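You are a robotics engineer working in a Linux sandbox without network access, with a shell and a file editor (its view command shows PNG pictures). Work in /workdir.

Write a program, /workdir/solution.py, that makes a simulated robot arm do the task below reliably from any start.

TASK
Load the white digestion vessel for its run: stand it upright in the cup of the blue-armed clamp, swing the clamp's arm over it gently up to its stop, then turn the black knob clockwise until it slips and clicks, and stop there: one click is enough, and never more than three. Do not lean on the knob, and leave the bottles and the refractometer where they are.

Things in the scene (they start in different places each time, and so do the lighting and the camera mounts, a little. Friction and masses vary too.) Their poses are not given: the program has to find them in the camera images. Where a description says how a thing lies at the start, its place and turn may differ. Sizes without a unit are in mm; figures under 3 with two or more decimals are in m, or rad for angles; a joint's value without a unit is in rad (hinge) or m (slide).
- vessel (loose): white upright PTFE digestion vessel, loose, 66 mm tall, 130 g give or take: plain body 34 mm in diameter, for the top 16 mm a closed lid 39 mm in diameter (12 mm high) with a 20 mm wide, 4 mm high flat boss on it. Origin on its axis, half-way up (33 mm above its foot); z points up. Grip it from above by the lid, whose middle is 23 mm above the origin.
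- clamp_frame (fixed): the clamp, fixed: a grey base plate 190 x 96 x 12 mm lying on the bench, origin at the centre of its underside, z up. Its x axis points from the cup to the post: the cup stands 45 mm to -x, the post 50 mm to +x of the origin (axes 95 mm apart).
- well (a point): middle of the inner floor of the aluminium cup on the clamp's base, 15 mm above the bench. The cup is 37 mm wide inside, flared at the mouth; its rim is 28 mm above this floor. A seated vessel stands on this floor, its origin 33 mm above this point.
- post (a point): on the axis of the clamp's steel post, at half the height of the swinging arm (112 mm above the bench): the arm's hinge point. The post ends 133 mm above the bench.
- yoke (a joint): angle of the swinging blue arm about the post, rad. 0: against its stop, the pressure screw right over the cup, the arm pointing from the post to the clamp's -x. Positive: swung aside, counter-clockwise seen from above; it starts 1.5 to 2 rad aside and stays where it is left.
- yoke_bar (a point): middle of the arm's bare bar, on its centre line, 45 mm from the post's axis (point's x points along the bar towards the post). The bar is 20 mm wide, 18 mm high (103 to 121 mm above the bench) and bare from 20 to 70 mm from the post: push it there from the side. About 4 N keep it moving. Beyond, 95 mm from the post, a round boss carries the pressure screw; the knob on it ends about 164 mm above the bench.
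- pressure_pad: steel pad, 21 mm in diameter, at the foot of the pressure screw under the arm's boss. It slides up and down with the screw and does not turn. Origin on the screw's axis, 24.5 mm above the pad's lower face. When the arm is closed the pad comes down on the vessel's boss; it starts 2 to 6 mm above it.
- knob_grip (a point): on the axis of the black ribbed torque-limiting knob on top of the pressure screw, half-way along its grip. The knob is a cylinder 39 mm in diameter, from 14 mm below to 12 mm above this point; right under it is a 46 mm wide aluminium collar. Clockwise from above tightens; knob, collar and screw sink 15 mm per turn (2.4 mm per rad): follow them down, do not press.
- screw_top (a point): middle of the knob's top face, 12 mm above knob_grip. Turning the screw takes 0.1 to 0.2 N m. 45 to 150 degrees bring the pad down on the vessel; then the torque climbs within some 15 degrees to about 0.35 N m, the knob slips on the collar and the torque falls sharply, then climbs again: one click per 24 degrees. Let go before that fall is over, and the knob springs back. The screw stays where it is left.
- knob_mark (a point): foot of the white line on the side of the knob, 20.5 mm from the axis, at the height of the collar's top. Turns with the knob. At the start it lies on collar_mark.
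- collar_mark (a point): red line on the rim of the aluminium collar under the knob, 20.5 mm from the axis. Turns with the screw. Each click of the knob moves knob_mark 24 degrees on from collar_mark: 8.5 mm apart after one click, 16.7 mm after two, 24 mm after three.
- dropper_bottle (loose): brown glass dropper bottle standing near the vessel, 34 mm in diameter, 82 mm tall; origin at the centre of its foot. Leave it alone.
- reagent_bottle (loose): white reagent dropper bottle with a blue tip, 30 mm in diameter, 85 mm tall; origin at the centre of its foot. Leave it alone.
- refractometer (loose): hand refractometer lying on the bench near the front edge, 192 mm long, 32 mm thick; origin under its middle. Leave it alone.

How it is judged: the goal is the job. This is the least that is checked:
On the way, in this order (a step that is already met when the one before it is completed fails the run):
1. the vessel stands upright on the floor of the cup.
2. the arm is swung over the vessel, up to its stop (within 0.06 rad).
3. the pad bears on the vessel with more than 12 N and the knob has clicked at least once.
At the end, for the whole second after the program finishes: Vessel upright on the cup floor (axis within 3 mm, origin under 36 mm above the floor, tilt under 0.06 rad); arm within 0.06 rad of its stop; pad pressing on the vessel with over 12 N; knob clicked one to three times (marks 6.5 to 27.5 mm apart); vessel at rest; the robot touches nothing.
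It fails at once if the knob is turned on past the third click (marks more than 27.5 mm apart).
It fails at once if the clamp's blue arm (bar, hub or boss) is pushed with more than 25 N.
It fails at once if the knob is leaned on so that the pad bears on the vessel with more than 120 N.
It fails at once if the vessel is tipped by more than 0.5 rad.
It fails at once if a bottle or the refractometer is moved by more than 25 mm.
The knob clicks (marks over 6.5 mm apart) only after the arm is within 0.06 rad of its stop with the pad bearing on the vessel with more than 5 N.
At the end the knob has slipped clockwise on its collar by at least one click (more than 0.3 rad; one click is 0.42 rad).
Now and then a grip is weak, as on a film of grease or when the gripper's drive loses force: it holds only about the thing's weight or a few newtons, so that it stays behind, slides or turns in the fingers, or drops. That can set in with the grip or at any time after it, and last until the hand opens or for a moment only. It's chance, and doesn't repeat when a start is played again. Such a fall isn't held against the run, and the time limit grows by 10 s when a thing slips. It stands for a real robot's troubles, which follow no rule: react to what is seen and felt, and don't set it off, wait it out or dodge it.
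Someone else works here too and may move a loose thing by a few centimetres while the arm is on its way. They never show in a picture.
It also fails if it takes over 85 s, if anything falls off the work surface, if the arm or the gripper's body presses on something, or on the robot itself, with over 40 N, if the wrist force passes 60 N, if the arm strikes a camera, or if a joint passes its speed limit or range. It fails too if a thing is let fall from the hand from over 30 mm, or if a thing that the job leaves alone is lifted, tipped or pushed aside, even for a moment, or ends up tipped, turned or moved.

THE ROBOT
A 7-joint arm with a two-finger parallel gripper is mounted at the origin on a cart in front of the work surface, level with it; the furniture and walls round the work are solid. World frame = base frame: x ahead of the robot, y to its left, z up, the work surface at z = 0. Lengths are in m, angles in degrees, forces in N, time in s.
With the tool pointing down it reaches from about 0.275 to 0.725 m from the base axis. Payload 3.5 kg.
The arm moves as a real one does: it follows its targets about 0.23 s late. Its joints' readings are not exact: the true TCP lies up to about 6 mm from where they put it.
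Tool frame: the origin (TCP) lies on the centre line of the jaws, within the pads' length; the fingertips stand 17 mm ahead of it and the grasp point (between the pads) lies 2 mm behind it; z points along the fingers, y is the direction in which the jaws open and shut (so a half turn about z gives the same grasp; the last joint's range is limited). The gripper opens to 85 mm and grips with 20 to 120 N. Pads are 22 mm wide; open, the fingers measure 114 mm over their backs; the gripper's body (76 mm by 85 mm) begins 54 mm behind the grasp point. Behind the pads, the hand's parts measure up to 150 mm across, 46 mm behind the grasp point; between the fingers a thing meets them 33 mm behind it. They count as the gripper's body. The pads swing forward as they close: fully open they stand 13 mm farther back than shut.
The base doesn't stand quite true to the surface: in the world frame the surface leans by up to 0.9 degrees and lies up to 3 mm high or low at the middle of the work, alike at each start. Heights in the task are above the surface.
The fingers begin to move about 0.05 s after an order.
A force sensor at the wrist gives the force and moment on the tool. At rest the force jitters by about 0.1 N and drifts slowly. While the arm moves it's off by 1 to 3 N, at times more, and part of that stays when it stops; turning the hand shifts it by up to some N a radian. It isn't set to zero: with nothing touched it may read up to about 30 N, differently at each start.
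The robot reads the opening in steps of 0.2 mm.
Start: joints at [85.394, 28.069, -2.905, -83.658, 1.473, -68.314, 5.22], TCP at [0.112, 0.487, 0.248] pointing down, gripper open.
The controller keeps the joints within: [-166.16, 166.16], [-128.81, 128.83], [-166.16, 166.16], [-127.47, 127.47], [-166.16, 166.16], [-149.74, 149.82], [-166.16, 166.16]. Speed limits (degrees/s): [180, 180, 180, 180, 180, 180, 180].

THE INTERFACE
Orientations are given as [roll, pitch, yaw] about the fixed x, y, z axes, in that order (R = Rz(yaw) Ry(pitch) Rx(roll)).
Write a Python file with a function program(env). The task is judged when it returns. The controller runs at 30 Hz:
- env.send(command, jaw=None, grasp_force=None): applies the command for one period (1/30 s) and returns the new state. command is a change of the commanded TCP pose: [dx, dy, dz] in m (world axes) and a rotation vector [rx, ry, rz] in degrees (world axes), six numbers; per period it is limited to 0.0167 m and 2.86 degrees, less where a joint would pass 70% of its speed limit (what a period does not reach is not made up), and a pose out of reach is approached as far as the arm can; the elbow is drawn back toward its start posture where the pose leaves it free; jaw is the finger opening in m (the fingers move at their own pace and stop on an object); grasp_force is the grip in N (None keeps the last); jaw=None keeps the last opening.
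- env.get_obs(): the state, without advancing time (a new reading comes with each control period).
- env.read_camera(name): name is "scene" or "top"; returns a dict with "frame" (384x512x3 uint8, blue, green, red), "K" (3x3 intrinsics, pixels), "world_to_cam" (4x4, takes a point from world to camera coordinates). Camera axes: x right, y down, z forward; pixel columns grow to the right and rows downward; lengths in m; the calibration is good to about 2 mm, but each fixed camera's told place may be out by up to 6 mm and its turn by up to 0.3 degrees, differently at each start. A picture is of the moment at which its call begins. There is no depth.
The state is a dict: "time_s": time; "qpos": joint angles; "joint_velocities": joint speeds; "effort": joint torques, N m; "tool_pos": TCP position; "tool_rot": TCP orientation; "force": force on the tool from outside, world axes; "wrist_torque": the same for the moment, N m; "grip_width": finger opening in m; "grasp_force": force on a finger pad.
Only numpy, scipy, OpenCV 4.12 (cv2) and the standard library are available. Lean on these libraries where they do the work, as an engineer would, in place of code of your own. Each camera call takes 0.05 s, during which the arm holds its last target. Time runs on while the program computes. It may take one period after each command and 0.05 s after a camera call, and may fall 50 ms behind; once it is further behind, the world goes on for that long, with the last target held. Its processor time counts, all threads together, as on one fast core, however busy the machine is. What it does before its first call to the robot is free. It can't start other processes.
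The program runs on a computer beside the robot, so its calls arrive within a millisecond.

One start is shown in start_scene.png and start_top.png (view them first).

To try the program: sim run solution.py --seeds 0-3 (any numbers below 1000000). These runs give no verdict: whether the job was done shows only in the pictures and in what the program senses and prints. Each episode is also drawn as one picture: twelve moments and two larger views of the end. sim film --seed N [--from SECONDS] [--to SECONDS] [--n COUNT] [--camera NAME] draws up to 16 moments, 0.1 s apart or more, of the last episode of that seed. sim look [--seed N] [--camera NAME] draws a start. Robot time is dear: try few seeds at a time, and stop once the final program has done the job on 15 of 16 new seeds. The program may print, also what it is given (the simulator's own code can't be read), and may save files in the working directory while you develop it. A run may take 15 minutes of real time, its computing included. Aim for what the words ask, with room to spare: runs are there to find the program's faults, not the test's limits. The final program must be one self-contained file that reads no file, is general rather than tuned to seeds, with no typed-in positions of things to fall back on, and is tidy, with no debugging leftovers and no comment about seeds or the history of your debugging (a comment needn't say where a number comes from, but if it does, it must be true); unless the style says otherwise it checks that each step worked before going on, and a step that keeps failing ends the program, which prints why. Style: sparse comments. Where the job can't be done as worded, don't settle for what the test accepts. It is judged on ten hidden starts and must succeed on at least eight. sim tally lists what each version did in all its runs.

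View /workdir/start_scene.png

View /workdir/start_top.png

```bash
cd /workdir; ls -la; sim --help; nproc; python3 -c "import cv2,scipy;print(cv2.__version__,scipy.__version__)"
```

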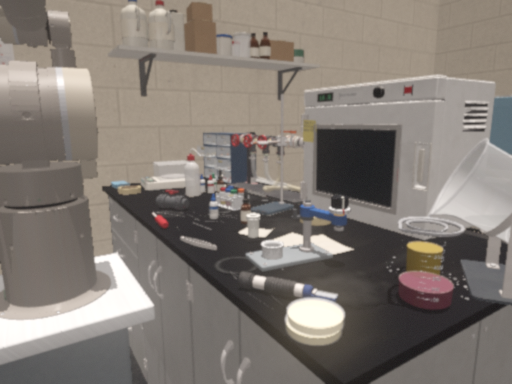

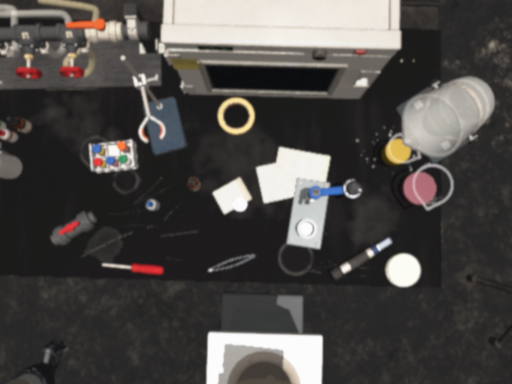

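```text
total 472
drwxr-xr-x  3 agent agent   4096 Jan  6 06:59 .
drwxr-xr-x 23 root  root    4096 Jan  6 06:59 ..
drwxr-xr-x  2 agent agent   4096 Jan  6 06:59 pics
-rw-r--r--  1 agent agent 243194 Jan  1  1970 start_scene.png
-rw-r--r--  1 agent agent 221249 Jan  1  1970 start_top.png
usage: sim [-h] {run,look,film,tally} ...

positional arguments:
  {run,look,film,tally}

options:
  -h, --help            show this help message and exit
4
4.12.0 1.16.1
```

```bash
cd /workdir; sim run --help; sim look --help; sim film --help; sim tally --help; sim look --seed 1; ls pics
```

```text
usage: sim run [-h] [--seeds SEEDS] [--film] program

positional arguments:
  program

options:
  -h, --help     show this help message and exit
  --seeds SEEDS
  --film
usage: sim look [-h] [--seed SEED] [--camera CAMERA]

options:
  -h, --help       show this help message and exit
  --seed SEED
  --camera CAMERA
usage: sim film [-h] [--seed SEED] [--from START] [--to STOP] [--n N]
                [--camera CAMERA]

options:
  -h, --help       show this help message and exit
  --seed SEED
  --from START
  --to STOP
  --n N
  --camera CAMERA
usage: sim tally [-h] [program]

positional arguments:
  program

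options:
  -h, --help  show this help message and exit
picture: /workdir/pics/look_1.png
look_1.png
```

```bash
cd /workdir; mkdir -p d; cat > cap.py <<'E'
import numpy as np, pickle, time, os
def program(env):
    o=env.get_obs()
    d={'obs':o}
    for c in ('top','scene'):
        d[c]=[env.read_camera(c) for _ in range(3)]
    n='d/cap_%d.pkl'%int(time.time()*1000)
    pickle.dump(d,open(n,'wb'))
    print(n)
    np.set_printoptions(precision=4,suppress=True)
    print(o)
    for c in ('top','scene'): print(d[c][0]['K'],d[c][0]['world_to_cam'], np.linalg.inv(d[c][0]['world_to_cam'])[:3,3])
E
sim run cap.py --seeds 0-7; ls d pics
```

View /workdir/pics/look_1.png

```text
seed 0: ran (1.6 s)
  peaks (forces smoothed over 0.04 s; joint_speed as a share of its limit): {'wrist_N': 0.07, 'joint_speed': 0.0}
  printed:
    d/cap_1799218793018.pkl
    {'time_s': 0.0, 'qpos': array([ 85.3876,  28.0718,  -2.8067, -84.0279,   1.5294, -68.3111,
             5.2198]), 'joint_velocities': array([-0.0875, -0.0823, -0.0768,  0.009 ,  0.0894,  0.2247,  0.0243]), 'effort': array([  0.6676, -75.6218,  -7.2517,  22.7755,  -1.946 ,  -0.078 ,
             0.0062]), 'tool_pos': array([0.1105, 0.4847, 0.2461]), 'tool_rot': array([-179.9376,    0.3834,   77.1171]), 'force': array([  9.2684,  18.1111, -30.3551]), 'wrist_torque': array([ 0.4907, -0.5791, -0.1983]), 'grasp_force': 0.0, 'grip_width': 0.085324}
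    [[514.0519   0.     256.5454]
     [  0.     514.0519 197.0365]
     [  0.       0.       1.    ]] [[ 0.0027 -1.     -0.0062  0.059 ]
     [-0.9976 -0.0023 -0.0691  0.5361]
     [ 0.0691  0.0064 -0.9976  1.4349]
     [ 0.      0.      0.      1.    ]] [0.4355 0.051  1.4689]
    [[361.7197   0.     257.3519]
     [  0.     361.7197 191.3227]
     [  0.       0.       1.    ]] [[ 0.8389 -0.5435 -0.0287 -0.4048]
     [-0.123  -0.1381 -0.9827  0.1846]
     [ 0.5302  0.8279 -0.1827  0.7002]
     [ 0.      0.      0.      1.    ]] [-0.0089 -0.7743  0.2978]
seed 1: ran (1.6 s)
  peaks (forces smoothed over 0.04 s; joint_speed as a share of its limit): {'wrist_N': 0.07, 'joint_speed': 0.0}
  printed:
    d/cap_1799218792552.pkl
    {'time_s': 0.0, 'qpos': array([ 85.3877,  28.0719,  -2.8069, -84.028 ,   1.5294, -68.3108,
             5.2196]), 'joint_velocities': array([-0.0652, -0.0258,  0.2139,  0.1408,  0.1085,  0.109 ,  0.068 ]), 'effort': array([  0.6685, -75.6151,  -7.2485,  22.7834,  -1.94  ,  -0.0755,
             0.0061]), 'tool_pos': array([0.1105, 0.4847, 0.2461]), 'tool_rot': array([-179.9377,    0.3833,   77.1173]), 'force': array([  2.7792, -17.0539,  -7.8218]), 'wrist_torque': array([-0.1998,  0.0375, -0.1754]), 'grasp_force': 0.0, 'grip_width': 0.085324}
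    [[514.0519   0.     256.5454]
     [  0.     514.0519 197.0365]
     [  0.       0.       1.    ]] [[-0.0193 -0.9998 -0.0023  0.0522]
     [-0.9988  0.0194 -0.0452  0.5002]
     [ 0.0452  0.0014 -0.999   1.4431]
     [ 0.      0.      0.      1.    ]] [0.4354 0.0404 1.4643]
    [[361.7197   0.     257.3519]
     [  0.     361.7197 191.3227]
     [  0.       0.       1.    ]] [[ 0.8356 -0.5493 -0.     -0.4213]
     [-0.1043 -0.1586 -0.9818  0.1762]
     [ 0.5393  0.8204 -0.1898  0.6734]
     [ 0.      0.      0.      1.    ]] [ 0.0072 -0.7559  0.3007]
seed 2: ran (1.6 s)
  peaks (forces smoothed over 0.04 s; joint_speed as a share of its limit): {'wrist_N': 0.07, 'joint_speed': 0.0}
  printed:
    d/cap_1799218793847.pkl
    {'time_s': 0.0, 'qpos': array([ 85.3878,  28.0719,  -2.8068, -84.0279,   1.5293, -68.3107,
             5.2197]), 'joint_velocities': array([ 0.1599,  0.0351,  0.1407, -0.1021,  0.0897,  0.0312,  0.0209]), 'effort': array([  0.6675, -75.6213,  -7.2585,  22.7754,  -1.9441,  -0.0776,
            -0.0011]), 'tool_pos': array([0.1105, 0.4847, 0.2461]), 'tool_rot': array([-179.9377,    0.3831,   77.1175]), 'force': array([ -0.6903,  -6.6729, -25.9935]), 'wrist_torque': array([ 0.1769,  0.3795, -0.1039]), 'grasp_force': 0.0, 'grip_width': 0.085324}
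    [[514.0519   0.     256.5454]
     [  0.     514.0519 197.0365]
     [  0.       0.       1.    ]] [[-0.0293 -0.9995 -0.0125  0.0637]
     [-0.9973  0.0301 -0.0665  0.5185]
     [ 0.0668  0.0106 -0.9977  1.4611]
     [ 0.      0.      0.      1.    ]] [0.4214 0.0326 1.493 ]
    [[361.7197   0.     257.3519]
     [  0.     361.7197 191.3227]
     [  0.       0.       1.    ]] [[ 0.8384 -0.545   0.0075 -0.413 ]
     [-0.1005 -0.1682 -0.9806  0.1688]
     [ 0.5357  0.8214 -0.1958  0.7036]
     [ 0.      0.      0.      1.    ]] [-0.0137 -0.7747  0.3064]
seed 3: ran (1.6 s)
  peaks (forces smoothed over 0.04 s; joint_speed as a share of its limit): {'wrist_N': 0.07, 'joint_speed': 0.0}
  printed:
    d/cap_1799218793742.pkl
    {'time_s': 0.0, 'qpos': array([ 85.3877,  28.0719,  -2.8069, -84.0279,   1.5296, -68.3109,
             5.2197]), 'joint_velocities': array([ 0.0803,  0.0651,  0.0193, -0.0666,  0.0159, -0.0994,  0.001 ]), 'effort': array([  0.6743, -75.6184,  -7.255 ,  22.7693,  -1.9443,  -0.0737,
             0.0074]), 'tool_pos': array([0.1105, 0.4847, 0.2461]), 'tool_rot': array([-179.9375,    0.3832,   77.1171]), 'force': array([ 8.4841, -0.1574,  0.5514]), 'wrist_torque': array([-0.0012, -0.1158, -0.0695]), 'grasp_force': 0.0, 'grip_width': 0.085324}
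    [[514.0519   0.     256.5454]
     [  0.     514.0519 197.0365]
     [  0.       0.       1.    ]] [[-0.0125 -0.9999 -0.0107  0.0536]
     [-0.9985  0.013  -0.0527  0.514 ]
     [ 0.0528  0.01   -0.9986  1.4625]
     [ 0.      0.      0.      1.    ]] [0.4367 0.0322 1.488 ]
    [[361.7197   0.     257.3519]
     [  0.     361.7197 191.3227]
     [  0.       0.       1.    ]] [[ 0.8498 -0.5263  0.0292 -0.4071]
     [-0.0747 -0.1752 -0.9817  0.1711]
     [ 0.5218  0.8321 -0.1882  0.6955]
     [ 0.      0.      0.      1.    ]] [-0.0042 -0.763   0.3108]
seed 4: ran (1.6 s)
  peaks (forces smoothed over 0.04 s; joint_speed as a share of its limit): {'wrist_N': 0.07, 'joint_speed': 0.0}
  printed:
    d/cap_1799218807785.pkl
    {'time_s': 0.0, 'qpos': array([ 85.3877,  28.0719,  -2.8068, -84.0278,   1.5295, -68.3109,
             5.2194]), 'joint_velocities': array([ 0.0208, -0.0869, -0.0206,  0.0449,  0.0744, -0.0372,  0.0006]), 'effort': array([  0.6699, -75.6267,  -7.2574,  22.7766,  -1.9473,  -0.0688,
            -0.0027]), 'tool_pos': array([0.1105, 0.4847, 0.2461]), 'tool_rot': array([-179.9376,    0.3832,   77.1175]), 'force': array([-20.9752,  -1.6421,  -6.4092]), 'wrist_torque': array([ 0.0339,  0.6547, -0.2255]), 'grasp_force': 0.0, 'grip_width': 0.085324}
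    [[514.0519   0.     256.5454]
     [  0.     514.0519 197.0365]
     [  0.       0.       1.    ]] [[-0.033  -0.9995 -0.0018  0.0556]
     [-0.9969  0.033  -0.0711  0.5388]
     [ 0.0711 -0.0006 -0.9975  1.4261]
     [ 0.      0.      0.      1.    ]] [0.4376 0.0386 1.4609]
    [[361.7197   0.     257.3519]
     [  0.     361.7197 191.3227]
     [  0.       0.       1.    ]] [[ 0.8357 -0.5491  0.0068 -0.4171]
     [-0.1152 -0.1874 -0.9755  0.1738]
     [ 0.5369  0.8145 -0.2198  0.6824]
     [ 0.      0.      0.      1.    ]] [ 0.0022 -0.7523  0.3224]
seed 5: ran (1.6 s)
  peaks (forces smoothed over 0.04 s; joint_speed as a share of its limit): {'wrist_N': 0.07, 'joint_speed': 0.0}
  printed:
    d/cap_1799218808272.pkl
    {'time_s': 0.0, 'qpos': array([ 85.3877,  28.0718,  -2.8069, -84.0281,   1.5295, -68.311 ,
             5.2194]), 'joint_velocities': array([-0.0099, -0.1543,  0.0957,  0.0066,  0.0831, -0.1989, -0.0877]), 'effort': array([  0.6727, -75.6283,  -7.2513,  22.7662,  -1.9485,  -0.0792,
             0.0089]), 'tool_pos': array([0.1105, 0.4847, 0.2461]), 'tool_rot': array([-179.9376,    0.3835,   77.1175]), 'force': array([  4.2681, -21.3473,  -4.1293]), 'wrist_torque': array([-1.2369, -0.4136,  0.8803]), 'grasp_force': 0.0, 'grip_width': 0.085324}
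    [[514.0519   0.     256.5454]
     [  0.     514.0519 197.0365]
     [  0.       0.       1.    ]] [[-0.0199 -0.9998 -0.0055  0.0549]
     [-0.9968  0.0202 -0.077   0.5244]
     [ 0.0771  0.0039 -0.997   1.4544]
     [ 0.      0.      0.      1.    ]] [0.4118 0.0386 1.4907]
    [[361.7197   0.     257.3519]
     [  0.     361.7197 191.3227]
     [  0.       0.       1.    ]] [[ 0.8286 -0.5597 -0.0113 -0.4128]
     [-0.1022 -0.1315 -0.986   0.1968]
     [ 0.5504  0.8182 -0.1661  0.6618]
     [ 0.      0.      0.      1.    ]] [-0.0021 -0.7466  0.2993]
seed 6: ran (1.6 s)
  peaks (forces smoothed over 0.04 s; joint_speed as a share of its limit): {'wrist_N': 0.07, 'joint_speed': 0.0}
  printed:
    d/cap_1799218808197.pkl
    {'time_s': 0.0, 'qpos': array([ 85.3876,  28.0718,  -2.8069, -84.0279,   1.5293, -68.3107,
             5.2196]), 'joint_velocities': array([ 0.0749, -0.0988,  0.0008,  0.0562,  0.0469, -0.0465,  0.0151]), 'effort': array([  0.6756, -75.6155,  -7.2514,  22.7767,  -1.9515,  -0.0741,
             0.0014]), 'tool_pos': array([0.1105, 0.4847, 0.2461]), 'tool_rot': array([-179.9378,    0.383 ,   77.1172]), 'force': array([-9.5768, 24.007 ,  2.697 ]), 'wrist_torque': array([0.6296, 0.2204, 0.2744]), 'grasp_force': 0.0, 'grip_width': 0.085324}
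    [[514.0519   0.     256.5454]
     [  0.     514.0519 197.0365]
     [  0.       0.       1.    ]] [[ 0.0239 -0.9997 -0.0105  0.0255]
     [-0.9976 -0.0232 -0.0646  0.5154]
     [ 0.0643  0.0121 -0.9979  1.4611]
     [ 0.      0.      0.      1.    ]] [0.4195 0.0198 1.4915]
    [[361.7197   0.     257.3519]
     [  0.     361.7197 191.3227]
     [  0.       0.       1.    ]] [[ 0.8366 -0.5475 -0.0166 -0.4106]
     [-0.1202 -0.154  -0.9807  0.2033]
     [ 0.5344  0.8225 -0.1947  0.6725]
     [ 0.      0.      0.      1.    ]] [ 0.0086 -0.7466  0.3235]
seed 7: ran (1.6 s)
  peaks (forces smoothed over 0.04 s; joint_speed as a share of its limit): {'wrist_N': 0.07, 'joint_speed': 0.0}
  printed:
    d/cap_1799218810387.pkl
    {'time_s': 0.0, 'qpos': array([ 85.3876,  28.0719,  -2.8069, -84.0281,   1.5295, -68.311 ,
             5.2196]), 'joint_velocities': array([ 0.0718, -0.0059,  0.1745, -0.0784,  0.0721,  0.0529, -0.0564]), 'effort': array([  0.6813, -75.6259,  -7.2625,  22.7829,  -1.9478,  -0.0852,
             0.0066]), 'tool_pos': array([0.1105, 0.4847, 0.2461]), 'tool_rot': array([-179.9377,    0.3836,   77.1172]), 'force': array([  5.0268, -16.8782,   1.9043]), 'wrist_torque': array([-0.3752, -0.0995,  0.062 ]), 'grasp_force': 0.0, 'grip_width': 0.085324}
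    [[514.0519   0.     256.5454]
     [  0.     514.0519 197.0365]
     [  0.       0.       1.    ]] [[-0.016  -0.9997  0.018   0.0299]
     [-0.9985  0.015  -0.0517  0.5109]
     [ 0.0514 -0.0188 -0.9985  1.4374]
     [ 0.      0.      0.      1.    ]] [0.4367 0.0493 1.4611]
    [[361.7197   0.     257.3519]
     [  0.     361.7197 191.3227]
     [  0.       0.       1.    ]] [[ 0.8213 -0.5704 -0.0126 -0.4153]
     [-0.1012 -0.124  -0.9871  0.1934]
     [ 0.5614  0.812  -0.1596  0.6831]
     [ 0.      0.      0.      1.    ]] [-0.0228 -0.7676  0.2947]
8 run
d:
cap_1799218792552.pkl
cap_1799218793018.pkl
cap_1799218793742.pkl
cap_1799218793847.pkl
cap_1799218807785.pkl
cap_1799218808197.pkl
cap_1799218808272.pkl
cap_1799218810387.pkl

pics:
look_1.png
```

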